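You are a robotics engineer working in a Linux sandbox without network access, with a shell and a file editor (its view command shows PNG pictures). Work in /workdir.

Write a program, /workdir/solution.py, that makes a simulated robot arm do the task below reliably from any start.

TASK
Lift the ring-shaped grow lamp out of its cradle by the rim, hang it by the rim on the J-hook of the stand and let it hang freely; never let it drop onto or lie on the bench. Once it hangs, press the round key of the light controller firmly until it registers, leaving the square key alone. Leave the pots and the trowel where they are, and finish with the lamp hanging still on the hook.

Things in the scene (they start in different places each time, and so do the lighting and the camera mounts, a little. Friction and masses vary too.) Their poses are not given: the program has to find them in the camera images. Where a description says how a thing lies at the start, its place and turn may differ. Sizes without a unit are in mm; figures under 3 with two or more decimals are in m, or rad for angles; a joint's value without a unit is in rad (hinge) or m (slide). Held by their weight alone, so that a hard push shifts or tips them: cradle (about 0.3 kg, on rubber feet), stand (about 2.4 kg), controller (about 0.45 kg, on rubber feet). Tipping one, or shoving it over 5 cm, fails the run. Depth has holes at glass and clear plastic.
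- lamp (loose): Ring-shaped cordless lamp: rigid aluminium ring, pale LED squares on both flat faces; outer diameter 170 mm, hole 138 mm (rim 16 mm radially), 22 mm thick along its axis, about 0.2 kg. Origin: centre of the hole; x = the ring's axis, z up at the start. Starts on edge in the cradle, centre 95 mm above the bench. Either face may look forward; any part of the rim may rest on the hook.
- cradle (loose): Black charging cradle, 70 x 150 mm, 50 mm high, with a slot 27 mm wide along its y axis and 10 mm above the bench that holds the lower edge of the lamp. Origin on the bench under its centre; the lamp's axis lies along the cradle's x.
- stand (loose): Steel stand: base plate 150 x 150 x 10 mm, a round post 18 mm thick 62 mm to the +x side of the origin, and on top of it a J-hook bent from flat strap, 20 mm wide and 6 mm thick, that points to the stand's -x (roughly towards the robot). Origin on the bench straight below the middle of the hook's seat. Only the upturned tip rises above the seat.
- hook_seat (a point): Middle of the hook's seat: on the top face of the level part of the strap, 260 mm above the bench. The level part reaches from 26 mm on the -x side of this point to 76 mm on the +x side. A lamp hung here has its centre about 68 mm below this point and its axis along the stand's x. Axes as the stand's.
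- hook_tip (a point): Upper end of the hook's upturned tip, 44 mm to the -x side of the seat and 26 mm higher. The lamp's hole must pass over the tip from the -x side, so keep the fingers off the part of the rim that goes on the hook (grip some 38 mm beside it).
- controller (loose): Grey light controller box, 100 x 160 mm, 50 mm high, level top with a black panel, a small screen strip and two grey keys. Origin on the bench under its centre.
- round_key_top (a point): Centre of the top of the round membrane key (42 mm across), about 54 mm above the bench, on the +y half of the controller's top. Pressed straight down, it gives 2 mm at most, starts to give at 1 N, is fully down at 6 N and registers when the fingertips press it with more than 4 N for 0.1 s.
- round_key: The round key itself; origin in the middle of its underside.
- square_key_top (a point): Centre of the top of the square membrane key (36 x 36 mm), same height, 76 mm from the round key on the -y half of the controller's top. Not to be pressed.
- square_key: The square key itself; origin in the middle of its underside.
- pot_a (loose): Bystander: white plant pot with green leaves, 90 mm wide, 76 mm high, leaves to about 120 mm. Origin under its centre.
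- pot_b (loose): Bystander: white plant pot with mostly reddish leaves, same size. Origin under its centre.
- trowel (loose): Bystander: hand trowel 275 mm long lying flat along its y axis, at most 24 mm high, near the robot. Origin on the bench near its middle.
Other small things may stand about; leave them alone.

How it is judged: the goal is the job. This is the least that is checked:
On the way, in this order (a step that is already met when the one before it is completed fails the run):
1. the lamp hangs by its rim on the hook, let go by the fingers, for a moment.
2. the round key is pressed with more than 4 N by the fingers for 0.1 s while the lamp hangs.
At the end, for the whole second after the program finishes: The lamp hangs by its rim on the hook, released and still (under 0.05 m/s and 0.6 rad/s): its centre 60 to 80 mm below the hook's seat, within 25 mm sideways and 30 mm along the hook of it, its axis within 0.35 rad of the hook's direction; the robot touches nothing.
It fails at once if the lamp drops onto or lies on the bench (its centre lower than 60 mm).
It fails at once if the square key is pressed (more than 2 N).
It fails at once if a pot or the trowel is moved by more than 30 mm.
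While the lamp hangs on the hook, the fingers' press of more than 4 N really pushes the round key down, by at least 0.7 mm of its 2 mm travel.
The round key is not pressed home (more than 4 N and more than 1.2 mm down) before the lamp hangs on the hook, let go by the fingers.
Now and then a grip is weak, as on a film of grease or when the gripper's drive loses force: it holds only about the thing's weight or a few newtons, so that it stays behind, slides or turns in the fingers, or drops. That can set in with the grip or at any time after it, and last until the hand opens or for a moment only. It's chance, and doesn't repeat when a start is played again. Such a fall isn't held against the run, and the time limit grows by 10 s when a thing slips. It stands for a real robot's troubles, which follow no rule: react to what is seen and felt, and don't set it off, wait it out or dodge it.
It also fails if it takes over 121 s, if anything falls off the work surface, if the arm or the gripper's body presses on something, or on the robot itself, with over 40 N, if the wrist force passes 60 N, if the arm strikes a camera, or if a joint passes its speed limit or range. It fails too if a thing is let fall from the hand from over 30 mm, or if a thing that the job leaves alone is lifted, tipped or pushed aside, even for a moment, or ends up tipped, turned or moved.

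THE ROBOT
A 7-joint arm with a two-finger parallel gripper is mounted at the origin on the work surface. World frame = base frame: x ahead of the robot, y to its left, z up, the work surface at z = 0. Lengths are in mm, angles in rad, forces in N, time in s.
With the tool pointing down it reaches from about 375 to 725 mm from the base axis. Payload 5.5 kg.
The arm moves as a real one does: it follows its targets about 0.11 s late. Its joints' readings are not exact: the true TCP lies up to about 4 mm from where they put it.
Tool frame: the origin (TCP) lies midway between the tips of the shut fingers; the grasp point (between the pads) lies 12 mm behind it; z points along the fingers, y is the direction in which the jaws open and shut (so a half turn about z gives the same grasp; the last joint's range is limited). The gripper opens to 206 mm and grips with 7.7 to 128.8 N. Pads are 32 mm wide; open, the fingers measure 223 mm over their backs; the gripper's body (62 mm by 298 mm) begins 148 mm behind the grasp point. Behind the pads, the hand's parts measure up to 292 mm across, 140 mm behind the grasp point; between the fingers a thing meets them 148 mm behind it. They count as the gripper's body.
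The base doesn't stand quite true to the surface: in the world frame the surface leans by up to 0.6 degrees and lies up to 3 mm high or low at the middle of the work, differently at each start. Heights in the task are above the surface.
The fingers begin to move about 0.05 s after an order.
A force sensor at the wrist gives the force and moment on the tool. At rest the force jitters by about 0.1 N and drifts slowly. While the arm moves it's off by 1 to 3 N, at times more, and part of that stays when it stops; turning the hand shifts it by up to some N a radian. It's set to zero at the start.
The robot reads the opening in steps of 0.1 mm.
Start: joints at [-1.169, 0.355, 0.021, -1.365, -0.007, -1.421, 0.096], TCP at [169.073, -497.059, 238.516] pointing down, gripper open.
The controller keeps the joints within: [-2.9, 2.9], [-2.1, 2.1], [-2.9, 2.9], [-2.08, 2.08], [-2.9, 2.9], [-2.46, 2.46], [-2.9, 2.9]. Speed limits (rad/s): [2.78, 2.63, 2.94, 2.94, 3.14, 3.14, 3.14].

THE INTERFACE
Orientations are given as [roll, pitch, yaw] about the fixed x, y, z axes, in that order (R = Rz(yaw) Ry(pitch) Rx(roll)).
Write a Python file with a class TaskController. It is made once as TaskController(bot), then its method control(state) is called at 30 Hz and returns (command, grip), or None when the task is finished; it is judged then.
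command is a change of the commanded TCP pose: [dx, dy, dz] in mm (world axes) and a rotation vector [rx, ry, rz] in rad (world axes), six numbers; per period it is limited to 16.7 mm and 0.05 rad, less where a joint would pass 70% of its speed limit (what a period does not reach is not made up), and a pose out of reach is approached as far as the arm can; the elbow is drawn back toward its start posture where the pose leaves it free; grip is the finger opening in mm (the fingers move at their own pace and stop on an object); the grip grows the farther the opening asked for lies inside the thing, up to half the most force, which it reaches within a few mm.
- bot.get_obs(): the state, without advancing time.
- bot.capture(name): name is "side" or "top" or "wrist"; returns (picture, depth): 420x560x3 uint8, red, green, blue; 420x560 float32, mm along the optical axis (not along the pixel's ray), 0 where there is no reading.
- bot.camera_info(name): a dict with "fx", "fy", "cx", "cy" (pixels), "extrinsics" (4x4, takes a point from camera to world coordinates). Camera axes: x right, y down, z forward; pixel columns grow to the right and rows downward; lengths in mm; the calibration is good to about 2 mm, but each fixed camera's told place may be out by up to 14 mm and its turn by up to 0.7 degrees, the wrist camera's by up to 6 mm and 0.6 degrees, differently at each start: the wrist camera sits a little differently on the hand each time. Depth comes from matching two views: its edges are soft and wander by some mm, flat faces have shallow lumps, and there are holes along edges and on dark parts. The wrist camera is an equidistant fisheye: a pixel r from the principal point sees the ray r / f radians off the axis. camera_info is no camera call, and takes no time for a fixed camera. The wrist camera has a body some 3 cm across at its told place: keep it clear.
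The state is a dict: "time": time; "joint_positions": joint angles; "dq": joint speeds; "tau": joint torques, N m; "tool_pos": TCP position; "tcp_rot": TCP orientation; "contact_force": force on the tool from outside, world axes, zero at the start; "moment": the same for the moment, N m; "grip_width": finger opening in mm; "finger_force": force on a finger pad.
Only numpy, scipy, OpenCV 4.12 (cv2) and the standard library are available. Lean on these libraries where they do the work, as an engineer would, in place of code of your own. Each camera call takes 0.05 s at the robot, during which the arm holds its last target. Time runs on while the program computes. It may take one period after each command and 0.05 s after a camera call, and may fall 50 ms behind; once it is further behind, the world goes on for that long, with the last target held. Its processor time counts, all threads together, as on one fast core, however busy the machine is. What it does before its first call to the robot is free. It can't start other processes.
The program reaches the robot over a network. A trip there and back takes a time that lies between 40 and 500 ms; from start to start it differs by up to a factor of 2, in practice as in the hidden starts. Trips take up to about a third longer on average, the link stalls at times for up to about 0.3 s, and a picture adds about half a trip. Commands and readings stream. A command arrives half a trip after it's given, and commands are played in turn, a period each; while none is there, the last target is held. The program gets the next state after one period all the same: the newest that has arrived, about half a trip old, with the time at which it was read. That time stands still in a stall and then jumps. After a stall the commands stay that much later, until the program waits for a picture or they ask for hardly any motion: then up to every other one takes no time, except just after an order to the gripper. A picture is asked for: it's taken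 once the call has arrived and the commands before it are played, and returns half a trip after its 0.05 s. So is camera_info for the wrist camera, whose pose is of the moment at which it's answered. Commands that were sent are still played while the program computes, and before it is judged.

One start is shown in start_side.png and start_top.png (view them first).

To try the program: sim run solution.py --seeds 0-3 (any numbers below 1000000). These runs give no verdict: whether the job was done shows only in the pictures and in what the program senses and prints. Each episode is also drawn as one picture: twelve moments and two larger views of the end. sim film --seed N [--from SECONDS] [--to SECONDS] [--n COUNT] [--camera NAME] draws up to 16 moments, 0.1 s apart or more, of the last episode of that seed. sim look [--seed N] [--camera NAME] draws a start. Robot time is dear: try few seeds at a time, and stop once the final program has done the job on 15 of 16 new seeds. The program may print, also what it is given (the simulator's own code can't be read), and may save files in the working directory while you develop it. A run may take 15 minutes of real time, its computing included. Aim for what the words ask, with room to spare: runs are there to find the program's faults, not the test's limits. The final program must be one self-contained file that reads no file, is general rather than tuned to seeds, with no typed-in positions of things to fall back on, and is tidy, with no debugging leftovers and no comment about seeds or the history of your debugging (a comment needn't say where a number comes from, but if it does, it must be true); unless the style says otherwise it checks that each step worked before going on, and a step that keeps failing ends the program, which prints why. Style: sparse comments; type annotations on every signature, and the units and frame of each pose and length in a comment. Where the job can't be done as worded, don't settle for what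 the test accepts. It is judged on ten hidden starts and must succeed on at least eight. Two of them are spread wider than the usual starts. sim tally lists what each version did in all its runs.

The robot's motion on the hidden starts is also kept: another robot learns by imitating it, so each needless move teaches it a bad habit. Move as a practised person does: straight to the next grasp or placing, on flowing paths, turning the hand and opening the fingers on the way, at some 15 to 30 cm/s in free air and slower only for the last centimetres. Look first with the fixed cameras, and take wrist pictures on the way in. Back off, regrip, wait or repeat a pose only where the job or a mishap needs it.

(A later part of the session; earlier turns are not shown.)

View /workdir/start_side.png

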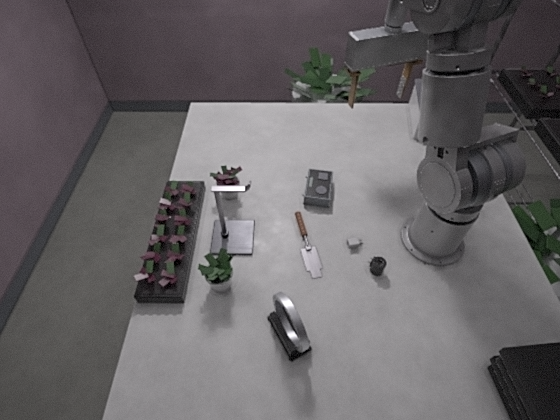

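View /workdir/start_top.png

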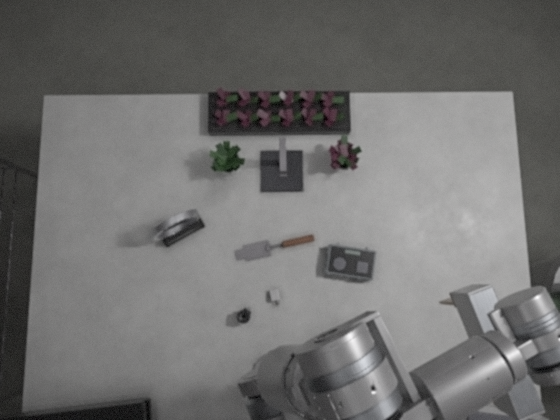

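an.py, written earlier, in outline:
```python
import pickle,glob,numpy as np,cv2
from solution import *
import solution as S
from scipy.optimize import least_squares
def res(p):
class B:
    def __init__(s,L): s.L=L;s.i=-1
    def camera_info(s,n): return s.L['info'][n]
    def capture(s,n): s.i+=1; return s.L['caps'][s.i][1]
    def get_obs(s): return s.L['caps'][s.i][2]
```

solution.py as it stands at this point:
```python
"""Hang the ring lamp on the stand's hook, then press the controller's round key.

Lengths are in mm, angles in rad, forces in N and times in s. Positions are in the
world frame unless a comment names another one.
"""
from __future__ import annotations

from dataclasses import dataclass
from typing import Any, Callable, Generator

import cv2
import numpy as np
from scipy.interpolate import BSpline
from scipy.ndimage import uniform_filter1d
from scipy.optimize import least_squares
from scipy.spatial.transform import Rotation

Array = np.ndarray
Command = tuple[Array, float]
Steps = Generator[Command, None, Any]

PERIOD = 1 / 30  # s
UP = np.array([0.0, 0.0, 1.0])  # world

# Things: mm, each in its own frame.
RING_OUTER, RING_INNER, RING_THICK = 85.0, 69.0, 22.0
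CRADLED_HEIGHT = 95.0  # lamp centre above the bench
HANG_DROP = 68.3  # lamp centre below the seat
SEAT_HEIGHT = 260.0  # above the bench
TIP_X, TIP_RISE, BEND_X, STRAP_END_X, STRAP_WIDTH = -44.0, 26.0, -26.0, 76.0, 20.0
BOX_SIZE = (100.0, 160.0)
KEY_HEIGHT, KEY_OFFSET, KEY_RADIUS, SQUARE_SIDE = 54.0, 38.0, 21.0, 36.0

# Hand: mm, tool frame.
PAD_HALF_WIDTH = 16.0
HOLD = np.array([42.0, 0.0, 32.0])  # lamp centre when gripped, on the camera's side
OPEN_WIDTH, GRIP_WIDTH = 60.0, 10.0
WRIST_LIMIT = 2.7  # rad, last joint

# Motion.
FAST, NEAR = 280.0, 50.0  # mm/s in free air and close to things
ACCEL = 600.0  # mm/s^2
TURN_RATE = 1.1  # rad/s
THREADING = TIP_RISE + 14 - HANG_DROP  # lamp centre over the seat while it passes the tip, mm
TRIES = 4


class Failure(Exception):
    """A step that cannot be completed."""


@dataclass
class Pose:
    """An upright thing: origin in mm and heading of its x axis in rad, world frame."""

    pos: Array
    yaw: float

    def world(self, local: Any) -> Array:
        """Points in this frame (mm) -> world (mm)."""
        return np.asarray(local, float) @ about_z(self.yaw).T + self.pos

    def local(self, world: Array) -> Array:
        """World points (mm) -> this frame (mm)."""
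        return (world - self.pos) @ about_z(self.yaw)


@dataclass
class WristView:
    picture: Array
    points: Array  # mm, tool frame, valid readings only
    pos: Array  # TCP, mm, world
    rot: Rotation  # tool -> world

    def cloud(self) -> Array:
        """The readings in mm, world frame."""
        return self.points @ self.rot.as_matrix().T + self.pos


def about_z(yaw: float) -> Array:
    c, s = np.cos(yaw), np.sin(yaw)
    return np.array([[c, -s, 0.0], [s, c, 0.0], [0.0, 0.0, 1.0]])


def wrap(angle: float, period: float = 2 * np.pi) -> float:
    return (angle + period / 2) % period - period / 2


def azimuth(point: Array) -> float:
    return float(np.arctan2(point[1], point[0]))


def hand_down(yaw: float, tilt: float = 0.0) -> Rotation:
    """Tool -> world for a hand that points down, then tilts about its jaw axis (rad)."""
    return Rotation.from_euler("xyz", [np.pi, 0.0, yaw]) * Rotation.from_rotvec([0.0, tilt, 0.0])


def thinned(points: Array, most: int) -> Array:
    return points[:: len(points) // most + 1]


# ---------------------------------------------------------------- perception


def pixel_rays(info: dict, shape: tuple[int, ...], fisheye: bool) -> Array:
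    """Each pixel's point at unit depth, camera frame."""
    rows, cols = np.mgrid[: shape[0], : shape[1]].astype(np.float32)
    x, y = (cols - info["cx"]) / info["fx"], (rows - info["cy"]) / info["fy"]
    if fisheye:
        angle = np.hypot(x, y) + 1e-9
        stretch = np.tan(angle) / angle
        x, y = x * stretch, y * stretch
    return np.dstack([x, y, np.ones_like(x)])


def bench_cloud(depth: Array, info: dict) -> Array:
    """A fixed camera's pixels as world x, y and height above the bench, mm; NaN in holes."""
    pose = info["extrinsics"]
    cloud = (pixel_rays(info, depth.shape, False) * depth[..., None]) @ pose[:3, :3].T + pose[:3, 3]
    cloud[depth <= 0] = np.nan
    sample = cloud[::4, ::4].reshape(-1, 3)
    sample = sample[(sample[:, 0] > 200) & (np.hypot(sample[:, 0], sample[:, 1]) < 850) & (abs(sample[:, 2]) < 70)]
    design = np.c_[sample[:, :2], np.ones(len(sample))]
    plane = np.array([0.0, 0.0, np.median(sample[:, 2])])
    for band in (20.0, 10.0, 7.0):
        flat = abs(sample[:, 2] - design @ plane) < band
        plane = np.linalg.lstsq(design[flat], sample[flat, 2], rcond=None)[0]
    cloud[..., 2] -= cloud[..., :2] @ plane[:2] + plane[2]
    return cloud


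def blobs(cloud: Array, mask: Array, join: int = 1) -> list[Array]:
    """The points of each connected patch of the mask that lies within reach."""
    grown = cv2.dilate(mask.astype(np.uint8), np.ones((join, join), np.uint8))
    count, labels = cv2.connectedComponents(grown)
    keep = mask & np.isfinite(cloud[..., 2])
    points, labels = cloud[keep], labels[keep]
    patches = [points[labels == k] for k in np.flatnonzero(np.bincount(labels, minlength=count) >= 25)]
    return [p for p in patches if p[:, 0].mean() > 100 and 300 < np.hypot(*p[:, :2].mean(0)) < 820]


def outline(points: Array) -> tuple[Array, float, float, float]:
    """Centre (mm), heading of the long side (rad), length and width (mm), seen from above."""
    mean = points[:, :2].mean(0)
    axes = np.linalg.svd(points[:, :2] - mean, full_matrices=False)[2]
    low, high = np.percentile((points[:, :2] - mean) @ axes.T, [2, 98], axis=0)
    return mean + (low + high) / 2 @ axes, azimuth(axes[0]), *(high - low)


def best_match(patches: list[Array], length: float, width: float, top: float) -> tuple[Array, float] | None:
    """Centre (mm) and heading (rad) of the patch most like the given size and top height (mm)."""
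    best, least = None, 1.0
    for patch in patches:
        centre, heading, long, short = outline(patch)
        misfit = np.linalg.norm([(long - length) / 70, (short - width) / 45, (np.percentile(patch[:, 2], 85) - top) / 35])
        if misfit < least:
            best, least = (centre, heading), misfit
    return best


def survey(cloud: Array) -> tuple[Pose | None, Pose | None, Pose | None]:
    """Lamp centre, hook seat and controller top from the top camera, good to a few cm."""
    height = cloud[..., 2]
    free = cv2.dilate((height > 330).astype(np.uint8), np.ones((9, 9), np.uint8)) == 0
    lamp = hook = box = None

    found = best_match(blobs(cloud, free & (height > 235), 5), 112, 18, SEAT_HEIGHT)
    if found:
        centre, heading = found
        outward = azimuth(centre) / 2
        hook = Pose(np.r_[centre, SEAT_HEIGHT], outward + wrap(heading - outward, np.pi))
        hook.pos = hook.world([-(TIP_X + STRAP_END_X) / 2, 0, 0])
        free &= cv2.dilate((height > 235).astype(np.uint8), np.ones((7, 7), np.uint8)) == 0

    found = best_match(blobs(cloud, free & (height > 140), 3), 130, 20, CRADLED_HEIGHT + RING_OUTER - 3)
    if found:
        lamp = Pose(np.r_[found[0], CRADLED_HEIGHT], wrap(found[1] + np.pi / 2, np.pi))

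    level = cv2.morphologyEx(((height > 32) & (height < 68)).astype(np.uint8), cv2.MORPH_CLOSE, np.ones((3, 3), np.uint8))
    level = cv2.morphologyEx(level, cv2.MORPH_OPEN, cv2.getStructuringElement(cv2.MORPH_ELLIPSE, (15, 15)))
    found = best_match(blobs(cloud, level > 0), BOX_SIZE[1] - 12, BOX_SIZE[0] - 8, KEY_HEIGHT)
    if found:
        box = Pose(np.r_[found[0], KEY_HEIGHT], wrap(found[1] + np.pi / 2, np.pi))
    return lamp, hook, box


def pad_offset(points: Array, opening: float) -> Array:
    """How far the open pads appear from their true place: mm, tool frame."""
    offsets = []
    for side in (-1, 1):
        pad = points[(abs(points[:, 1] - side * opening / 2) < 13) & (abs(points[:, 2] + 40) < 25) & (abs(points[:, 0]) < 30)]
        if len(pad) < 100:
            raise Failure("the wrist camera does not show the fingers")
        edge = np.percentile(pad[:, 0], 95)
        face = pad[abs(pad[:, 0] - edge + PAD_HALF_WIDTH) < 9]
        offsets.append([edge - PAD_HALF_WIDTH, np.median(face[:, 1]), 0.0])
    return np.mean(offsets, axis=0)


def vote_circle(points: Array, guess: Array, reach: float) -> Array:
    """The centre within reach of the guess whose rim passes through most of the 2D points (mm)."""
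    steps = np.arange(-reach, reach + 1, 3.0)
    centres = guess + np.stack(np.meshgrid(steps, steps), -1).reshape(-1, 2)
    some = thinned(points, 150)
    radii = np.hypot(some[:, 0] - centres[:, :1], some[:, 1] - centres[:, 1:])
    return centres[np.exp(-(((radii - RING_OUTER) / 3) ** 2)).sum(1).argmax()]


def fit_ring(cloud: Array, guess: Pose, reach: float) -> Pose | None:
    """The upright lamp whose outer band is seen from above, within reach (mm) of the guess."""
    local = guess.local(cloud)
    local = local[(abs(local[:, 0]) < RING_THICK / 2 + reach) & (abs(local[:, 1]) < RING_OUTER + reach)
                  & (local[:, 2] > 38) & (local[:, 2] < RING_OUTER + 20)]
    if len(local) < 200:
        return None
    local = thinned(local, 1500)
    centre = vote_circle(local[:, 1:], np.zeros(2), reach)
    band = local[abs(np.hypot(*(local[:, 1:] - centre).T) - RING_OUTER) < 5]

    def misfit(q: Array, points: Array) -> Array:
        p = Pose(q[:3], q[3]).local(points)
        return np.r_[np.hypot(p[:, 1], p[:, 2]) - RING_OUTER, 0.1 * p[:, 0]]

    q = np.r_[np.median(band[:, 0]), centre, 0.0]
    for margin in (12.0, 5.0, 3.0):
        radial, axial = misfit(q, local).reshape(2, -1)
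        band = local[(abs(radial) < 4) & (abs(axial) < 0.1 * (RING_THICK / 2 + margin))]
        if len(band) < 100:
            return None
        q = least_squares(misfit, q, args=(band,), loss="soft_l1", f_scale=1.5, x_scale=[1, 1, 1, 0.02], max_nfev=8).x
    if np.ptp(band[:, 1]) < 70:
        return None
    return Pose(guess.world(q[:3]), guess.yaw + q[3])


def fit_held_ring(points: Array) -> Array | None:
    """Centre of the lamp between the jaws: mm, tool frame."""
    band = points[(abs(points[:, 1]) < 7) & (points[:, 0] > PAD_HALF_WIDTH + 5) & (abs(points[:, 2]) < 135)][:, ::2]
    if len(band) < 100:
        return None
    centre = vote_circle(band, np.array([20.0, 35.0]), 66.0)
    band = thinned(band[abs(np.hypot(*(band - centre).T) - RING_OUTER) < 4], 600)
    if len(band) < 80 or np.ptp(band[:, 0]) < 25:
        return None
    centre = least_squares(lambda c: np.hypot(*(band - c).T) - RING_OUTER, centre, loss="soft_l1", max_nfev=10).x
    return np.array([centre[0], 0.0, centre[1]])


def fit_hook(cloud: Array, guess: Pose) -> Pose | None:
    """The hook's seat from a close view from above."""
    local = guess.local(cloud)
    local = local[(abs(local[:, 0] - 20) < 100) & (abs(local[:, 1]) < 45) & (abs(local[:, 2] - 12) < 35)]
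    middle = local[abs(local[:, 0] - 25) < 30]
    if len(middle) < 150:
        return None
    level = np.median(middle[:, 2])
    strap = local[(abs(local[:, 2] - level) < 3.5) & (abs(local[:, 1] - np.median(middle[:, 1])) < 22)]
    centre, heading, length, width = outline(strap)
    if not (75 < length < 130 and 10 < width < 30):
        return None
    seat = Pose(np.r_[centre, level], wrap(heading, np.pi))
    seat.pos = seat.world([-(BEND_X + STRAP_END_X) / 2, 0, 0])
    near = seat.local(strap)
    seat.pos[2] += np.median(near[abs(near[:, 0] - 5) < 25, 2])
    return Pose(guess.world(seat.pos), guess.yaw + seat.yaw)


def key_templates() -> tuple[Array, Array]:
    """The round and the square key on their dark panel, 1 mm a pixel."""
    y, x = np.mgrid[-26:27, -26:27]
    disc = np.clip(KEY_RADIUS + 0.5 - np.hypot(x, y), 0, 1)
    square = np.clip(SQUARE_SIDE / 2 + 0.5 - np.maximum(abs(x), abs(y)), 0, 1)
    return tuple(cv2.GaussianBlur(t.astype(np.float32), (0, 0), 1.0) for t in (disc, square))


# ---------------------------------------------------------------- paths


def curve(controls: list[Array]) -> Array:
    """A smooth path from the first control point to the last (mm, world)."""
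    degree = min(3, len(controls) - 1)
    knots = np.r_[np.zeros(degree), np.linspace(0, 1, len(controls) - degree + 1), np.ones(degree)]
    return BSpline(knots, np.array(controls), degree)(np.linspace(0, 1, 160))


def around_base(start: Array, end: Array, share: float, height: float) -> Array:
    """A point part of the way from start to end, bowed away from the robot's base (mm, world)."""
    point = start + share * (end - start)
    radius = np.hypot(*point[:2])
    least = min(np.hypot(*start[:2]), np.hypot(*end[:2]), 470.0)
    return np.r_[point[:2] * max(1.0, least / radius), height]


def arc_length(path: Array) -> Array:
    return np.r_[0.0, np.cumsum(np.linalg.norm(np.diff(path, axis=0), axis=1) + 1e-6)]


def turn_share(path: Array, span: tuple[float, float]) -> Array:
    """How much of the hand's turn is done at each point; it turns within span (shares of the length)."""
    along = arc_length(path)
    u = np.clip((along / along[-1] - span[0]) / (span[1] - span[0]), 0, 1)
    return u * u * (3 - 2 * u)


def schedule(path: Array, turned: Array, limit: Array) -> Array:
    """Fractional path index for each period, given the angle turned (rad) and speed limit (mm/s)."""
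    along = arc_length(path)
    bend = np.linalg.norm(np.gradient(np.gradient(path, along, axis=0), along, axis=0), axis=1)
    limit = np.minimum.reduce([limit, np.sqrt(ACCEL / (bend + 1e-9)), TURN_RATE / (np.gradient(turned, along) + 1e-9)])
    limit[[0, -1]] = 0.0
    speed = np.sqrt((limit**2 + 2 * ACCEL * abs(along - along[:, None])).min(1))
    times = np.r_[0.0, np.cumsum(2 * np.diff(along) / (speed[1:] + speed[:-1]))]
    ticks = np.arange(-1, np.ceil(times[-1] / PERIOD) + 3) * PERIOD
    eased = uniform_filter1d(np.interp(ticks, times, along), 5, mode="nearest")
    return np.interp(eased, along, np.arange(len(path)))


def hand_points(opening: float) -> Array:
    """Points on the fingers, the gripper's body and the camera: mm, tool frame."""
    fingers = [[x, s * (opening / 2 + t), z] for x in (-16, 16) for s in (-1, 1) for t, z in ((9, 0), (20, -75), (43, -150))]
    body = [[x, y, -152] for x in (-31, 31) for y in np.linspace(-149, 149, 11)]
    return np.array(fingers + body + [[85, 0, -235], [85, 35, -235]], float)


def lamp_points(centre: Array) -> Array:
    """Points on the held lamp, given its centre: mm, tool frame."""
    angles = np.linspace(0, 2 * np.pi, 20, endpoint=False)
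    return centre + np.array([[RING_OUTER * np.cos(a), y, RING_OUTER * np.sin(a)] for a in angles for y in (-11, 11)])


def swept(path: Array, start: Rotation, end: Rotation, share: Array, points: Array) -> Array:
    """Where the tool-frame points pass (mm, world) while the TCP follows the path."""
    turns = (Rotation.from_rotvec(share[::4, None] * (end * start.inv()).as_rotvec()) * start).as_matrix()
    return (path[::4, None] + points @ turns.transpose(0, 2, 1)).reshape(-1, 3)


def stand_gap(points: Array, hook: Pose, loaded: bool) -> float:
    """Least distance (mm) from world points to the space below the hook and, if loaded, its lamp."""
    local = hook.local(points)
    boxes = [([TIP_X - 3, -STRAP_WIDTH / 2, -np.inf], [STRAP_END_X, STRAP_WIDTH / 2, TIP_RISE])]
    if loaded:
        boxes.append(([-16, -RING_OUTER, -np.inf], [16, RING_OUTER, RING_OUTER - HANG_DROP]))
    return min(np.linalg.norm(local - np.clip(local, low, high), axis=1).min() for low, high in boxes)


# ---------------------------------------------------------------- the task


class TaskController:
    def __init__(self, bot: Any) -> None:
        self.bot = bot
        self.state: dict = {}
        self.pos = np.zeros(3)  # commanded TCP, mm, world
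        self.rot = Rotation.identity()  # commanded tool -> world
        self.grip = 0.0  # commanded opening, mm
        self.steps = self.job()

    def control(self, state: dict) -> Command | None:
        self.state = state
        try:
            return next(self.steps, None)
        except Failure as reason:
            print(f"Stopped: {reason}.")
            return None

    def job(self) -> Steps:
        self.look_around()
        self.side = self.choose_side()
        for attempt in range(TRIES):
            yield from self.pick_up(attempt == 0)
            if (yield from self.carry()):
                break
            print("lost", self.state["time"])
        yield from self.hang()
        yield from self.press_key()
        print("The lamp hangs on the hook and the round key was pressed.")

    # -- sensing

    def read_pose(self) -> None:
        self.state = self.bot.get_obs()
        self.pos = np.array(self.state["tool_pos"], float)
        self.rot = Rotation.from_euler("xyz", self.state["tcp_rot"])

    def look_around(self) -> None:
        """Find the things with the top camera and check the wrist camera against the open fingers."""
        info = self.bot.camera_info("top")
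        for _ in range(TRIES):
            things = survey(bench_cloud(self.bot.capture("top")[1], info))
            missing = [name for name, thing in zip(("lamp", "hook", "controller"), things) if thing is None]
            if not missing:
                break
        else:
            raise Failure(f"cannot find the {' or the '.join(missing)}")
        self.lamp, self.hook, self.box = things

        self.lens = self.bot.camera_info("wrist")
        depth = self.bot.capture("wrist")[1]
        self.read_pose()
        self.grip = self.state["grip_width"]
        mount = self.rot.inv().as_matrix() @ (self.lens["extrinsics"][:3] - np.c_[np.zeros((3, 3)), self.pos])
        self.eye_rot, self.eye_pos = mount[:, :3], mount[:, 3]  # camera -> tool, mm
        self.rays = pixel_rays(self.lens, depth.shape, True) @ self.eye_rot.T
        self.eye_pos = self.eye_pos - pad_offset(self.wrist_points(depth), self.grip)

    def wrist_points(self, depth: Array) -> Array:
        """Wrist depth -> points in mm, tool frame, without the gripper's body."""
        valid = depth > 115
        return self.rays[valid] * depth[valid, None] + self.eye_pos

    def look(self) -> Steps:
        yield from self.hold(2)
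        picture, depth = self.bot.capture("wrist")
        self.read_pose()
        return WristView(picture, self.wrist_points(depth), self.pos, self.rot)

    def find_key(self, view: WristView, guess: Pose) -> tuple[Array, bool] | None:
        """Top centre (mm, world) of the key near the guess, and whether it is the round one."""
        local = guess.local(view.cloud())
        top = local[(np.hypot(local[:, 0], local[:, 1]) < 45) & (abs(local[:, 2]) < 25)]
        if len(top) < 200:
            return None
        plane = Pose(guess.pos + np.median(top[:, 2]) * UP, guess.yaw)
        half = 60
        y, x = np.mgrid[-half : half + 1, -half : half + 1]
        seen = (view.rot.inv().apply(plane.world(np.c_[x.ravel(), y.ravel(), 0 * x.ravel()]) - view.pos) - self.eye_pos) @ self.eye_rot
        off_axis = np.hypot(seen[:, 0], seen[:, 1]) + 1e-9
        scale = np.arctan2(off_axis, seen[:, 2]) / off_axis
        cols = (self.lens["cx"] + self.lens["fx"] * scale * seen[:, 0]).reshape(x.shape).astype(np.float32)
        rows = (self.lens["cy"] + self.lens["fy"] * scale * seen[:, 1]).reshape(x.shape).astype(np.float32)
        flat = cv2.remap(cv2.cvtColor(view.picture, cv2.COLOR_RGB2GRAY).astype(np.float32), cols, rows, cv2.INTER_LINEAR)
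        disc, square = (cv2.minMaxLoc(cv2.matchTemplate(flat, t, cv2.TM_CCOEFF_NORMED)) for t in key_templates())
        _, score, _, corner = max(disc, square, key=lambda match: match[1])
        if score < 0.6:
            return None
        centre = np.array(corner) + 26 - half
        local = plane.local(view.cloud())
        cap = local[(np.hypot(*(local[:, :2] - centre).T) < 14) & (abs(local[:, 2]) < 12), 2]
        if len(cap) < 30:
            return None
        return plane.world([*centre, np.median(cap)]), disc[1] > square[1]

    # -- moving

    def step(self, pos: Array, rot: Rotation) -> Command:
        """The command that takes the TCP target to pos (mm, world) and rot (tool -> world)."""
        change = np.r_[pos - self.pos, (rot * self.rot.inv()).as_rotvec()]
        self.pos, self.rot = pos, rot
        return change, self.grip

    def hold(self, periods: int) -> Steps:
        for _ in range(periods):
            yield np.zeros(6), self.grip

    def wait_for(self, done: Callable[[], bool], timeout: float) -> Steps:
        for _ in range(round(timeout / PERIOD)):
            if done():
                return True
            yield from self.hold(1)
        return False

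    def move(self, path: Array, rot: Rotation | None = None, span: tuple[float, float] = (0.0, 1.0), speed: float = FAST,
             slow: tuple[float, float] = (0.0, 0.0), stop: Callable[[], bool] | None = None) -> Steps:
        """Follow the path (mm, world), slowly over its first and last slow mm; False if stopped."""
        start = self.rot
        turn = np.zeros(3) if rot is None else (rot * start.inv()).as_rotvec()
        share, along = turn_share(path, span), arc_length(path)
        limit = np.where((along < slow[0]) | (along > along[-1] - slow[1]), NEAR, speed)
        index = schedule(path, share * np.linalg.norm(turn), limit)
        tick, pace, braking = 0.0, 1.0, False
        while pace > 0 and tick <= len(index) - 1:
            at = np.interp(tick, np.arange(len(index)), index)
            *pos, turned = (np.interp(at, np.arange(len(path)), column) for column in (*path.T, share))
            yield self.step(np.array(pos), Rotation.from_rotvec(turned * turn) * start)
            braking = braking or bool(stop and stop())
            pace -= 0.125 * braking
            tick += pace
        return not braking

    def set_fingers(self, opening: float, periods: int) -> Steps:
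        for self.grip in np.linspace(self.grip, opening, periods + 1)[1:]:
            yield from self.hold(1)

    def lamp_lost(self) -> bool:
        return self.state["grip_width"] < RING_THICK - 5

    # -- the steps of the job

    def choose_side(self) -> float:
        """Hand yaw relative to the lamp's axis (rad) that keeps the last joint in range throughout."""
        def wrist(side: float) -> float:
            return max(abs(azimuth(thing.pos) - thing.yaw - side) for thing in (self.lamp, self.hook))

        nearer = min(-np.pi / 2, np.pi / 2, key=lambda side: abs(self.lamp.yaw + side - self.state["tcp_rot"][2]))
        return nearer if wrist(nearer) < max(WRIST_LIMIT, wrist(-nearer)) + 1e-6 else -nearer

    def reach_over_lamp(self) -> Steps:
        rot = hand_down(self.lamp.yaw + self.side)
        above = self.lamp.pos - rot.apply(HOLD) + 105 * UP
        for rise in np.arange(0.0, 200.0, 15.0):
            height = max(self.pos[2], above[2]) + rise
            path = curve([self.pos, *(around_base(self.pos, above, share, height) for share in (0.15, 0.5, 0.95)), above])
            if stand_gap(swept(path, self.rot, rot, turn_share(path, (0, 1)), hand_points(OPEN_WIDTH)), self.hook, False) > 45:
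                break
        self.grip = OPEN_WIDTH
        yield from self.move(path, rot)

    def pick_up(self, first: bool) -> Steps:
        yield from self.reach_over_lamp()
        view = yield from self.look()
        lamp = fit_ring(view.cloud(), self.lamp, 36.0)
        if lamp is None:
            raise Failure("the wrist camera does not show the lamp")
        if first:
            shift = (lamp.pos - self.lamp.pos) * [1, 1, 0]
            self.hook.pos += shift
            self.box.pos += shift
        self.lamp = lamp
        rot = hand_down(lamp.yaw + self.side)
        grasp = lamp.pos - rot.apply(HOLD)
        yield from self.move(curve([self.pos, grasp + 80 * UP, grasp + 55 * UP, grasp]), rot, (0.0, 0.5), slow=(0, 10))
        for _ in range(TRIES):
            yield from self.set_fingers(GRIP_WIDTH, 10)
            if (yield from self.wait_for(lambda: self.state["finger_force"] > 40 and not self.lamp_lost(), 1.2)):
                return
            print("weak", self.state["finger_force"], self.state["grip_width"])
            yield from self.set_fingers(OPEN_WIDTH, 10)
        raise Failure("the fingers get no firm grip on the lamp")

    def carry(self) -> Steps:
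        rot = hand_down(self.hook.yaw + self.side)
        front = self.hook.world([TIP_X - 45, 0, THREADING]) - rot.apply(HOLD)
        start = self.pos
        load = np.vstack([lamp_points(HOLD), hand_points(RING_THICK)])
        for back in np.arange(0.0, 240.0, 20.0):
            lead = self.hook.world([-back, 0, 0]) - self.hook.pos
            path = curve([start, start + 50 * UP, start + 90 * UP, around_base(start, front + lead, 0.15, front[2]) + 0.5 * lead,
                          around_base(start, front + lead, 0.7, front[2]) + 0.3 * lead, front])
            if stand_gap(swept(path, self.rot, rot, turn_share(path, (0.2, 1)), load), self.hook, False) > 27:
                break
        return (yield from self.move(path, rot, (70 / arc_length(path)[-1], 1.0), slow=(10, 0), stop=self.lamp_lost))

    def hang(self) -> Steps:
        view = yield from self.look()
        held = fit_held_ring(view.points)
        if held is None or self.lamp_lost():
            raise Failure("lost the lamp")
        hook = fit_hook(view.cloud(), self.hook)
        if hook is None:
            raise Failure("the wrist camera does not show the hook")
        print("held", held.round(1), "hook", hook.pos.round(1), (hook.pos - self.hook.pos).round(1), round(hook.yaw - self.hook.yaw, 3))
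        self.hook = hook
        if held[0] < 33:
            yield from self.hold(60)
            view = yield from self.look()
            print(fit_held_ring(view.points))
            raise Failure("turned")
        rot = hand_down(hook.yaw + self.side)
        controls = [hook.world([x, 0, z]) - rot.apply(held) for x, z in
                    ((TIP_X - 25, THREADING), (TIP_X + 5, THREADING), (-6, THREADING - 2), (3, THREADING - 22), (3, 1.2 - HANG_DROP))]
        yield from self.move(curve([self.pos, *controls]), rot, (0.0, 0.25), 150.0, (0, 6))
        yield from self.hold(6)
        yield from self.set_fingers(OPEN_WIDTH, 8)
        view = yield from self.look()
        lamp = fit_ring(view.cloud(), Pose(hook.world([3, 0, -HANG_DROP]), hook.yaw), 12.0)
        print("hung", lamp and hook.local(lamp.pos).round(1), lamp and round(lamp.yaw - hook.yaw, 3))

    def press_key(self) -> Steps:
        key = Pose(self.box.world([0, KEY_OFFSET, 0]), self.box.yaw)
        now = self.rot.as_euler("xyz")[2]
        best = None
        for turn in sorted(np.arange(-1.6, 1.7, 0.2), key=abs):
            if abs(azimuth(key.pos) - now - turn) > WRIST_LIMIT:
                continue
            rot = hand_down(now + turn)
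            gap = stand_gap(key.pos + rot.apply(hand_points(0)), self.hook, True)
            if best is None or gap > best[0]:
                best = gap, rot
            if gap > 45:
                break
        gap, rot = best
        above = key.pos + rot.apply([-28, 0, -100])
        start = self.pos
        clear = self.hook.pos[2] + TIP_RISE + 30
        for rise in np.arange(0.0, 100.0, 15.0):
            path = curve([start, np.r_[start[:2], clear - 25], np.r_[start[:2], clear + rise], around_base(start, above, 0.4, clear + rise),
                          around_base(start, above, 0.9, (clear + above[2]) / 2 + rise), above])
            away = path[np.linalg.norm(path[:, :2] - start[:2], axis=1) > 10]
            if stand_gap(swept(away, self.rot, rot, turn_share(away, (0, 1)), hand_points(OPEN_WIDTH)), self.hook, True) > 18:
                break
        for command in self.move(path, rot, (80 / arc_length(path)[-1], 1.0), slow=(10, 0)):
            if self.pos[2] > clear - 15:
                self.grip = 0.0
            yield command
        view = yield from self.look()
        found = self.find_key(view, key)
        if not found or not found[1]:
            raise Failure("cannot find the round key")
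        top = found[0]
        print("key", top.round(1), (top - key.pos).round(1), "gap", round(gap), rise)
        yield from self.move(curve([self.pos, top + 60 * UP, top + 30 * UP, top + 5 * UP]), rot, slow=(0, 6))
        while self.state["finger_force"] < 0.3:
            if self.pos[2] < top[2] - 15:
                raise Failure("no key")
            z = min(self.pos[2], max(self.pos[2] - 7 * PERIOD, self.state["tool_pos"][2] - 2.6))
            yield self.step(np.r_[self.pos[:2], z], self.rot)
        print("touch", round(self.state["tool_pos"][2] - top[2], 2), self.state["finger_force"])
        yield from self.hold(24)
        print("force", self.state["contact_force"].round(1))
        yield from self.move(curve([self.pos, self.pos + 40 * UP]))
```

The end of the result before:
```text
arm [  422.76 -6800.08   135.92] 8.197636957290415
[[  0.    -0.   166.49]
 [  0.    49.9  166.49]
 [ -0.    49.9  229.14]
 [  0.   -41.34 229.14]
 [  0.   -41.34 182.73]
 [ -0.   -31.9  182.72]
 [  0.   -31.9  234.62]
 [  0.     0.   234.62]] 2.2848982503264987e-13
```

```bash
cd /workdir; cat > ed.py <<'E'
s=open('solution.py').read()
def rep(a,b):
    global s
    assert s.count(a)==1,(a,s.count(a)); s=s.replace(a,b)
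def between(a,b,new):
    global s
    i=s.index(a); j=s.index(b,i) if b else len(s); s=s[:i]+new+s[j:]
between('def pad_offset','def vote_circle','''def eye_correction(depth: Array, rays: Array, eye: Array, opening: float) -> tuple[Array, float]:
    """The wrist camera's true place (mm, tool frame) and depth gain, from its view of the open hand."""
    points = (rays * depth[..., None] + eye)[depth > BODY_DEPTH]
    pads = []
    for side in (-1, 1):
        pad = points[(abs(points[:, 1] - side * opening / 2) < 13) & (abs(points[:, 2] + 40) < 25) & (abs(points[:, 0]) < 30)]
        if len(pad) < 100:
            raise Failure("the wrist camera does not show the fingers")
        middle = np.percentile(pad[:, 0], 95) - PAD_HALF_WIDTH
        pads.append([middle, np.median(pad[abs(pad[:, 0] - middle) < 9, 1])])
    gain = opening / (pads[1][1] - pads[0][1])
    between = (np.mean(pads, axis=0) - eye[:2]) * gain

    # The height comes from where the body's side face ends in the picture.
    facing = (abs(rays[..., 1]) < 0.3) & (rays[..., 0] < -0.1)
    rays, depth = rays[facing], depth[facing] * gain
    face = np.median((rays[:, 0] * depth)[(depth > 62) & (depth < 90)])
    down_face = rays[:, 2] * face / rays[:, 0]
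    around = abs(down_face + eye[2] - BODY_EDGE_Z) < 25
    order, depth = np.sort(down_face[around]), depth[around]
    on_body, beyond = ((depth > 0) & (depth < 150)).sum(), (depth >= 150).sum()
    if min(on_body, beyond) < 100:
        raise Failure("the wrist camera does not show the gripper's body")
    return np.r_[-between, BODY_EDGE_Z - (order[on_body - 1] + order[-beyond]) / 2], gain


''')
rep("PAD_HALF_WIDTH = 16.0\n","PAD_HALF_WIDTH = 16.0\nBODY_EDGE_Z = -167.5  # where the wrist camera sees the body's side face end\nBODY_DEPTH = 115.0  # nearer wrist readings lie on the body\n")
between('        self.eye_rot, self.eye_pos = mount','    def find_key','''        self.eye_rot = mount[:, :3]  # camera -> tool
        self.rays = pixel_rays(self.lens, depth.shape, True) @ self.eye_rot.T
        self.eye_pos, self.gain = eye_correction(depth, self.rays, mount[:, 3], self.grip)

    def wrist_points(self, depth: Array) -> Array:
        """Wrist depth -> points in mm, tool frame, without the gripper's body."""
        valid = depth > BODY_DEPTH
        return self.rays[valid] * (self.gain * depth[valid, None]) + self.eye_pos

    def look(self) -> Steps:
        yield from self.hold(2)
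        picture, depth = self.bot.capture("wrist")
        pos, rot = self.read_pose()
        if np.linalg.norm(pos - self.pos) > 6 or (rot * self.sent.inv()).magnitude() > 0.025:
            self.pos, self.sent = pos, rot  # the arm did not get all the way
        return WristView(picture, self.wrist_points(depth), pos, rot)

''')
between('    def read_pose','    def look_around','''    def read_pose(self) -> tuple[Array, Rotation]:
        """TCP (mm, world) and tool -> world as last read."""
        self.state = self.bot.get_obs()
        return np.array(self.state["tool_pos"], float), Rotation.from_euler("xyz", self.state["tcp_rot"])

''')
rep('''        self.read_pose()
        self.grip =''','''        self.pos, self.rot = self.read_pose()
        self.sent = self.rot
        self.grip =''')
rep('''        change = np.r_[pos - self.pos, (rot * self.rot.inv()).as_rotvec()]
        self.pos, self.rot = pos, rot
''','''        sent = lean(pos) * rot
        change = np.r_[pos - self.pos, (sent * self.sent.inv()).as_rotvec()]
        self.pos, self.rot, self.sent = pos, rot, sent
''')
rep('''def thinned(''','''def lean(pos: Array) -> Rotation:
    """The outward lean of the hand that keeps the elbow bent with the TCP at pos (mm, world)."""
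    radius = np.hypot(pos[0], pos[1])
    excess = radius - np.sqrt(EASY_REACH**2 - (pos[2] + WRIST_LENGTH - SHOULDER_HEIGHT) ** 2)
    angle = 8.0 * np.logaddexp(0.0, excess / 8.0) / WRIST_LENGTH
    return Rotation.from_rotvec(angle * np.array([pos[1], -pos[0], 0.0]) / radius)


def thinned(''')
rep("WRIST_LIMIT = 2.7  # rad, last joint\n","""
# Arm: mm.
SHOULDER_HEIGHT, WRIST_LENGTH = 333.0, 469.0  # above the bench; wrist joint to TCP
EASY_REACH = 785.0  # shoulder to wrist joint with the elbow still well bent
WRIST_LIMIT = 2.6  # rad, last joint
""")
rep("FAST, NEAR = 280.0, 50.0  # mm/s in free air and close to things","FAST = 280.0  # mm/s")
rep("TURN_RATE = 1.1","TURN_RATE = 1.3")
rep("slow: tuple[float, float] = (0.0, 0.0), stop","leave: float = FAST, land: float = 30.0, stop")
rep("slowly over its first and last slow mm;","easing from the leave speed and to the land speed (mm/s);")
rep("limit = np.where((along < slow[0]) | (along > along[-1] - slow[1]), NEAR, speed)","limit = np.minimum.reduce([np.full(len(path), speed), leave + 8 * along, land + 6 * (along[-1] - along)])")
rep("(0.0, 0.5), slow=(0, 10))","(0.0, 0.5), land=20.0)")
rep("1.0), slow=(10, 0), stop","1.0), leave=30.0, stop")
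rep('''        rot = hand_down(hook.yaw + self.side)
        controls = [hook.world([x, 0, z]) - rot.apply(held) for x, z in
                    ((TIP_X - 25, THREADING), (TIP_X + 5, THREADING), (-6, THREADING - 2), (3, THREADING - 22), (3, 1.2 - HANG_DROP))]
        yield from self.move(curve([self.pos, *controls]), rot, (0.0, 0.25), 150.0, (0, 6))
        yield from self.hold(6)
        yield from self.set_fingers(OPEN_WIDTH, 8)
''','''        rot = hand_down(hook.yaw + self.side)
        controls = [hook.world([x, 0, z]) - rot.apply(held) for x, z in
                    ((TIP_X - 25, THREADING), (TIP_X + 5, THREADING), (-6, THREADING - 2), (3, THREADING - 22), (3, 1.0 - HANG_DROP))]
        controls = [tcp + rot.apply(held) - (lean(tcp) * rot).apply(held) for tcp in controls]
        yield from self.move(curve([self.pos, *controls]), rot, (0.0, 0.25), 150.0, land=5.0)
        yield from self.hold(3)
        yield from self.set_fingers(OPEN_WIDTH, 8)
''')
between("        above = key.pos + rot.apply([-28",None,'''        above = key.pos + rot.apply([-28, 0, -100])
        start = self.pos
        aside = self.rot.apply([-1.0, 0.0, 0.0])
        aside *= np.clip(0.2 * aside @ (above - start), 0.0, 45.0)
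        for top in self.hook.pos[2] + np.arange(0.0, 120.0, 10.0):
            out = np.r_[(start + 1.5 * aside)[:2], top]
            path = curve([start, np.r_[(start + 0.7 * aside)[:2], top - 20], out, around_base(out, above, 0.4, top),
                          around_base(out, above, 0.9, (top + above[2]) / 2), above])
            span = (70 / arc_length(path)[-1], 1.0)
            gaps = stand_gaps(swept(path, self.rot, rot, turn_share(path, span), hand_points(OPEN_WIDTH)), self.hook, True)
            if (gaps > np.minimum(6 + 0.15 * arc_length(path)[::4], 25)).all():
                break
        for command in self.move(path, rot, span, leave=60.0):
            if stand_gaps(self.pos[None], self.hook, True) > 40:
                self.grip = 0.0
            yield command
        view = yield from self.look()
        found = self.find_key(view, key)
        if not found or not found[1]:
            raise Failure("cannot find the round key")
        top = found[0]
        print("key", top.round(1), (top - key.pos).round(1), "gap", round(gap), path[:, 2].max().round())
        unloaded = self.state["contact_force"][2]
        yield from self.move(curve([self.pos, top + 60 * UP, top + 30 * UP, top + 2.5 * UP]), rot, land=8.0)
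        since = None
        while since is None or self.state["time"] - since < 0.15:
            if self.pos[2] < top[2] - 12:
                raise Failure("no key")
            force = self.state["contact_force"][2] - unloaded
            touching = self.state["finger_force"] > 0.3
            if touching and force > 6.5:
                since = self.state["time"] if since is None else since
                yield from self.hold(1)
                continue
            since = None
            lead = 0.5 + (np.clip((6 - force) / 2.5, 0, 1.8) if touching else 1.8)
            rate = np.clip((self.pos[2] - self.state["tool_pos"][2] + lead) / PERIOD, 0.6, 7.0)
            yield self.step(self.pos - rate * PERIOD * UP, self.rot)
        print("pressed", round(self.state["tool_pos"][2] - top[2], 2), force)
        yield from self.move(curve([self.pos, self.pos + 40 * UP]))
''')
between("def hand_points","def lamp_points",'''def hand_points(opening: float) -> Array:
    """Points on the fingers, the gripper's body and the camera: mm, tool frame."""
    fingers = [[x, side * (opening / 2 + t), z] for x in (-16, 16) for side in (-1, 1)
               for t, z in ((0, 0), (9, 0), (14, -35), (20, -75), (30, -110), (43, -150))]
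    body = [[x, y, -152] for x in (-31, 31) for y in np.linspace(-149, 149, 15)]
    return np.array(fingers + body + [[85, 0, -235], [85, 35, -235]], float)


''')
between("    return (path[::4, None]","# ---------------------------------------------------------------- the task",'''    return path[::4, None] + points @ turns.transpose(0, 2, 1)


def stand_gaps(points: Array, hook: Pose, loaded: bool) -> Array:
    """Least distance (mm) from each set of world points to the space below the hook and, if loaded, its lamp."""
    local = hook.local(points)
    gaps = np.linalg.norm(local - np.clip(local, [TIP_X - 3, -STRAP_WIDTH / 2, -np.inf], [STRAP_END_X, STRAP_WIDTH / 2, TIP_RISE]), axis=-1)
    if loaded:
        radial = np.hypot(local[..., 1], np.maximum(local[..., 2] + HANG_DROP, 0)) - RING_OUTER
        axial = abs(local[..., 0] - 3) - RING_THICK / 2
        gaps = np.minimum(gaps, np.hypot(np.maximum(radial, 0), np.maximum(axial, 0)))
    return gaps.min(-1)


''')
s=s.replace("if stand_gap(swept","if stand_gaps(swept").replace("self.hook, False) >","self.hook, False).min() >").replace("gap = stand_gap(","gap = stand_gaps(")
open('solution.py','w').write(s)
E
python3 ed.py; cat > an4.py <<'E'
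from an import *
for L in Ls[:10]:
    c=TaskController(B(L)); c.look_around()
    v3=view(c,L,5); key=c.find_key(v3,Pose(c.box.world([0,38,0]),c.box.yaw))[0]
    t=[r[0] for r in L['rows'][L['caps'][5][3]:] if r[0]['finger_force']>0.3][0]
    e=t['tool_pos'][2]+max(0,2*t['finger_force']-1)/2.5-key[2]
    ff=[r[0]['finger_force'] for r in L['rows'][:L['caps'][3][3]]][-40:]
    print(c.eye_pos,round(c.gain,4),'touch err %.2f'%e,key[2].round(1),fit_hook(view(c,L,3).cloud(),c.hook).pos[2].round(1),min(ff), [round(x[2]['time']-L['rows'][x[3]-1][0]['time'],2) for x in L['caps'][2:]],[round(L['rows'][x[3]+1][0]['time']-x[2]['time'],2) for x in L['caps'][2:]])
E
python3 an4.py
```

```text
arm [  422.76 -6800.08   135.92] 8.197636957290415
[  70.76   13.67 -255.26] 1.0039 touch err -0.81 58.3 261.2 64.39588289718841 [0.41, 0.43, 0.46, 0.41] [0.01, 0.02, 0.03, 0.04]
[  69.98   19.   -255.99] 0.9965 touch err -2.78 55.6 258.1 64.3584474237673 [0.51, 0.53, 0.51, 0.54] [0.03, 0.03, 0.03, 0.03]
[  66.05   14.85 -261.18] 0.9997 touch err 0.35 56.4 260.0 64.39675657718908 [0.69, 0.53, 0.52, 0.5] [0.03, 0.03, 0.03, 0.07]
[  67.27   15.19 -253.96] 0.9976 touch err -0.99 52.2 255.4 64.4027859689811 [0.46, 0.47, 0.43, 0.47] [0.03, 0.06, 0.02, 0.03]
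[  71.3    13.92 -257.87] 0.9944 touch err -0.79 51.6 258.0 64.39643634799722 [0.42, 0.43, 0.42, 0.38] [0.02, 0.02, 0.03, 0.06]
[  62.56   13.25 -259.04] 0.9911 touch err -1.09 52.9 260.6 64.39891382196038 [0.47, 0.43, 0.41, 0.52] [0.03, 0.02, 0.05, 0.03]
[  68.19   13.24 -252.32] 0.9928 touch err -0.18 56.3 259.7 64.39887846527532 [0.56, 0.36, 0.35, 0.49] [0.03, 0.03, 0.03, 0.04]
[  68.21   16.31 -255.49] 0.9935 touch err -0.27 57.6 259.6 64.39494908211856 [0.46, 0.45, 0.45, 0.66] [0.03, 0.03, 0.02, 0.03]
[  69.02   16.56 -255.5 ] 0.9946 touch err -0.61 53.5 257.0 64.39643135355482 [0.58, 0.51, 0.38, 0.42] [0.03, 0.03, 0.03, 0.04]
[  66.98   12.5  -255.32] 0.9989 touch err -0.55 52.5 256.5 64.3991557151822 [0.51, 0.5, 0.48, 0.51] [0.02, 0.03, 0.05, 0.04]
```

```bash
cd /workdir; cat > ed.py <<'E'
exec(open('edlib.py').read())
rep("BODY_EDGE_Z = -167.5","BODY_EDGE_Z = -167.0")
between("        if held[0] < 33:","        yield from self.hold(3)",'''        rot = hand_down(hook.yaw + self.side)
        off_centre = max(0.0, BESIDE - held[0])
        resting = -np.sqrt(RING_INNER**2 - (off_centre + STRAP_WIDTH / 2) ** 2)
        over = resting + TIP_RISE + 14
        reach = held + [off_centre, 0, 0]
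        controls = [hook.world([x, 0, z]) - rot.apply(reach) for x, z in
                    ((TIP_X - 30, over), (TIP_X + 5, over), (-6, over - 2), (3, over - 22), (3, resting + 1))]
        controls = [tcp + rot.apply(reach) - (lean(tcp) * rot).apply(reach) for tcp in controls]
        yield from self.move(curve([self.pos, *controls]), rot, (0.0, 0.25), 150.0, land=5.0)
''')
rep("OPEN_WIDTH, GRIP","BESIDE = 34.0  # least distance from the pads' middle to the hook's\nOPEN_WIDTH, GRIP")
save()
E
cat > edlib.py <<'E'
s=open('solution.py').read()
def rep(a,b):
    global s
    assert s.count(a)==1,(a,s.count(a)); s=s.replace(a,b)
def between(a,b,new):
    global s
    i=s.index(a); j=s.index(b,i) if b else len(s); s=s[:i]+new+s[j:]
def save(): open('solution.py','w').write(s)
E
python3 ed.py
cat > rock.py <<'E'

_B0=TaskController
class TaskController(_B0):
    def press_key(s):
        out=[]
        for k in range(20):
            v=yield from s.look()
            l=fit_ring(v.cloud(),Pose(s.hook.world([3,0,-HANG_DROP]),s.hook.yaw),36.)
            out.append('%.1f:%s'%(s.state['time'],l and s.hook.local(l.pos).round(1)))
        print(*out)
E
(cat solution.py rock.py devtail.py; echo "BESIDE=47.0") > dev.py; sim run dev.py --seeds 10
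(cat solution.py rock.py devtail.py; echo "HOLD=np.array([3.,0,50])") > dev.py; sim run dev.py --seeds 11
```

```text
seed 10: ran (19.07 s, 0.1 s of it while the program computed)
  peaks (forces smoothed over 0.04 s; joint_speed as a share of its limit): {'wrist_N': 6.12, 'joint_speed': 0.58}
  printed:
    held [41.9  0.  32.2] hook [668.5 -80.8 258.9] [-7.8 -2.7 -1.1] -0.017
    hung [  2.4   2.5 -69.3] -0.004
    10.1:[  1.6   3.3 -69.9] 10.5:[  1.3   3.5 -70.4] 10.9:[  1.5   3.3 -70. ] 11.3:[  1.3   3.3 -69.9] 11.7:[  1.3   3.4 -70.6] 12.1:[  1.2   3.5 -70.1] 12.4:[  1.3   3.4 -70.1] 12.8:[  1.2   3.4 -70.6] 13.4:[  1.3   3.3 -70.2] 13.7:[  1.4   3.2 -69.8] 14.1:[  1.3   3.3 -70.1] 14.5:[  1.6   3.4 -69.8] 14.9:[  1.1   3.3 -70. ] 15.3:[  1.4   3.4 -69.9] 15.7:[  1.2   3.3 -70.2] 16.0:[  1.5   3.  -70. ] 16.4:[  1.2   3.1 -70. ] 16.8:[  1.5   3.  -69.8] 17.2:[  1.1   3.1 -70. ] 17.6:[  1.4   3.1 -70. ]
    The lamp hangs on the hook and the round key was pressed.
    log /workdir/data/r21205_12440.pkl
seed 10 drawn, picture: /workdir/pics/film_17_10.png
1 run
seed 11: ran (23.15 s, 0.07 s of it while the program computed)
  peaks (forces smoothed over 0.04 s; joint_speed as a share of its limit): {'wrist_N': 3.59, 'joint_speed': 0.34}
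  printed:
    held [-1.5  0.  54.1] hook [ 554.3 -208.2  255.4] [-10.2   3.6  -4.6] -0.044
    hung [  2.3 -17.1 -62.4] -0.011
    12.8:[  2.5   5.6 -66.7] 13.2:[  2.5  11.8 -65.6] 13.7:[  2.7  10.2 -65.7] 14.2:[  2.2   2.  -68. ] 14.7:[  2.9  -5.6 -66.6] 15.1:[  2.5  -7.6 -66. ] 15.6:[  2.4  -7.1 -66.4] 16.1:[  2.6  -4.7 -67. ] 16.5:[  2.3  -4.2 -67.2] 17.0:[  2.6  -4.3 -67. ] 17.5:[  2.5  -4.2 -66.9] 17.9:[  2.4  -3.9 -67.1] 18.4:[  2.6  -4.3 -67.1] 18.9:[  2.1  -1.3 -67.7] 19.3:[  2.6   3.1 -67.3] 19.8:[  2.5   2.6 -67.2] 20.3:[  2.2  -2.9 -67.6] 20.7:[  2.5   2.8 -67.6] 21.2:[  2.5  -2.2 -67.5] 21.7:[  2.2  -0.  -67.9]
    The lamp hangs on the hook and the round key was pressed.
    log /workdir/data/r21249_14164.pkl
seed 11 drawn, picture: /workdir/pics/film_18_11.png
1 run
```

```bash
cd /workdir; cat > an5.py <<'E'
from an import *
def ortho(c,v,h,z=0):
    y,x=np.mgrid[-30:30.1:.5,-55:90:.5]
    seen=(v.rot.inv().apply(h.world(np.c_[x.ravel(),y.ravel(),z+0*x.ravel()])-v.pos)-c.eye_pos)@c.eye_rot
    o=np.hypot(seen[:,0],seen[:,1]);sc=np.arctan2(o,seen[:,2])/o
    return cv2.remap(v.picture,(c.lens['cx']+c.lens['fx']*sc*seen[:,0]).reshape(x.shape).astype('f'),(c.lens['cy']+c.lens['fy']*sc*seen[:,1]).reshape(x.shape).astype('f'),1)
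def rgbmid(o,x0,x1):
    g=o[:,int((x0+55)*2):int((x1+55)*2)].astype('f').mean(2); g=np.gradient(cv2.GaussianBlur(np.log(g+5),(0,0),1),axis=0); p=np.abs(g).mean(1)
    s=p[:-40]*p[40:]; return (s.argmax()+20)/2-30
def dmid(loc,x0,x1):
    s=loc[(abs(loc[:,2])<4)&(abs(loc[:,1])<25)&(loc[:,0]>x0)&(loc[:,0]<x1)]; return np.mean(np.percentile(s[:,1],[10,90]))
if __name__=='__main__':
  tiles=[]
  for L in Ls:
    c=TaskController(B(L)); c.look_around()
    v=view(c,L,3); h=fit_hook(v.cloud(),c.hook); o1=ortho(c,v,h)
    ks=[4] if len(L['caps'])<10 else [4,8,12,16,20,24]
    for k in ks:
        v2=view(c,L,k); o2=ortho(c,v2,h); l=fit_ring(v2.cloud(),Pose(h.world([3,0,-68]),h.yaw),30.); loc=h.local(v2.cloud())
        print(k,'first rgb',rgbmid(o1,-15,15),rgbmid(o1,20,45),'| second rgb',rgbmid(o2,-26,-14),rgbmid(o2,20,45),'depth %.1f %.1f'%(dmid(loc,-28,-12),dmid(loc,18,45)),'ring %.1f'%h.local(l.pos)[1], 'readerr',(v.pos-L['rows'][L['caps'][3][3]-1][1]))
    d=np.zeros_like(o1); p=h.local(v.cloud()); p=p[(abs(p[:,1])<12)]
    for q in p: cv2.circle(d,(int((q[0]+55)*2),int(80-2*q[2])),0,(255,255,255))
    cv2.line(d,(110,0),(110,120),(255,0,0))
    for o in(o1,o2): o[[40,80],::6]=(255,0,0)
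    tiles.append(np.hstack([o1,o2,d])[...,::-1])
  cv2.imwrite('pics/o.png',np.hstack([np.vstack(tiles[:6]),np.vstack(tiles[6:12])]))
E
python3 an5.py
```

View /workdir/pics/o.png

```text
arm [  422.39 -5660.45   136.84] 8.332301493653203
4 first rgb 0.0 -0.5 | second rgb 4.0 4.5 depth 3.4 4.0 ring 1.5 readerr [ 0.03 -1.67 -0.91]
4 first rgb 0.0 0.5 | second rgb -1.5 -2.0 depth -0.9 -1.0 ring -0.5 readerr [ 1.14  4.84 -0.52]
4 first rgb 0.0 0.0 | second rgb -1.0 -1.0 depth -0.8 -0.5 ring 0.6 readerr [-1.03  3.98 -0.81]
4 first rgb 0.5 -1.5 | second rgb -1.5 -2.0 depth -2.1 -2.2 ring -0.1 readerr [ 1.23  2.97 -0.53]
4 first rgb 0.0 -0.5 | second rgb 1.5 1.5 depth 1.3 1.3 ring 4.9 readerr [-0.06  1.38 -0.85]
4 first rgb 0.5 0.0 | second rgb 5.0 4.5 depth 5.0 4.5 ring 9.1 readerr [2.06 0.6  0.99]
4 first rgb 0.5 -0.5 | second rgb 0.0 0.0 depth 0.7 0.1 ring 4.9 readerr [-1.83  0.91  0.54]
4 first rgb 0.0 0.0 | second rgb 3.0 4.0 depth 3.7 3.9 ring 5.6 readerr [-0.01 -4.2   0.16]
4 first rgb 0.0 0.5 | second rgb 0.0 0.5 depth 0.4 -0.4 ring 1.9 readerr [-1.12  4.84 -0.58]
4 first rgb 0.5 0.0 | second rgb 1.5 2.0 depth 2.2 1.5 ring 1.7 readerr [ 0.43 -0.35  0.99]
4 first rgb 0.5 0.5 | second rgb 15.0 3.0 depth 1.6 2.5 ring 2.4 readerr [-0.2  -2.64  0.58]
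8 first rgb 0.5 0.5 | second rgb 2.5 2.5 depth 2.5 2.6 ring 3.3 readerr [-0.2  -2.64  0.58]
12 first rgb 0.5 0.5 | second rgb 2.0 2.5 depth 2.6 2.8 ring 3.3 readerr [-0.2  -2.64  0.58]
16 first rgb 0.5 0.5 | second rgb 2.0 2.5 depth 2.5 2.6 ring 3.3 readerr [-0.2  -2.64  0.58]
20 first rgb 0.5 0.5 | second rgb 2.0 2.5 depth 2.6 2.6 ring 2.9 readerr [-0.2  -2.64  0.58]
24 first rgb 0.5 0.5 | second rgb 2.0 2.5 depth 2.7 2.6 ring 3.2 readerr [-0.2  -2.64  0.58]
4 first rgb 1.0 1.5 | second rgb 0.0 0.0 depth 0.6 -0.2 ring -16.9 readerr [0.96 2.13 0.36]
8 first rgb 1.0 1.5 | second rgb 0.0 0.0 depth 0.7 0.1 ring 2.0 readerr [0.96 2.13 0.36]
12 first rgb 1.0 1.5 | second rgb 0.5 0.5 depth 0.6 -0.3 ring -4.7 readerr [0.96 2.13 0.36]
16 first rgb 1.0 1.5 | second rgb 0.0 0.5 depth 0.9 0.5 ring -3.9 readerr [0.96 2.13 0.36]
20 first rgb 1.0 1.5 | second rgb 0.0 0.5 depth 1.5 0.4 ring 2.7 readerr [0.96 2.13 0.36]
24 first rgb 1.0 1.5 | second rgb 0.0 0.5 depth 0.8 0.1 ring 0.1 readerr [0.96 2.13 0.36]
```

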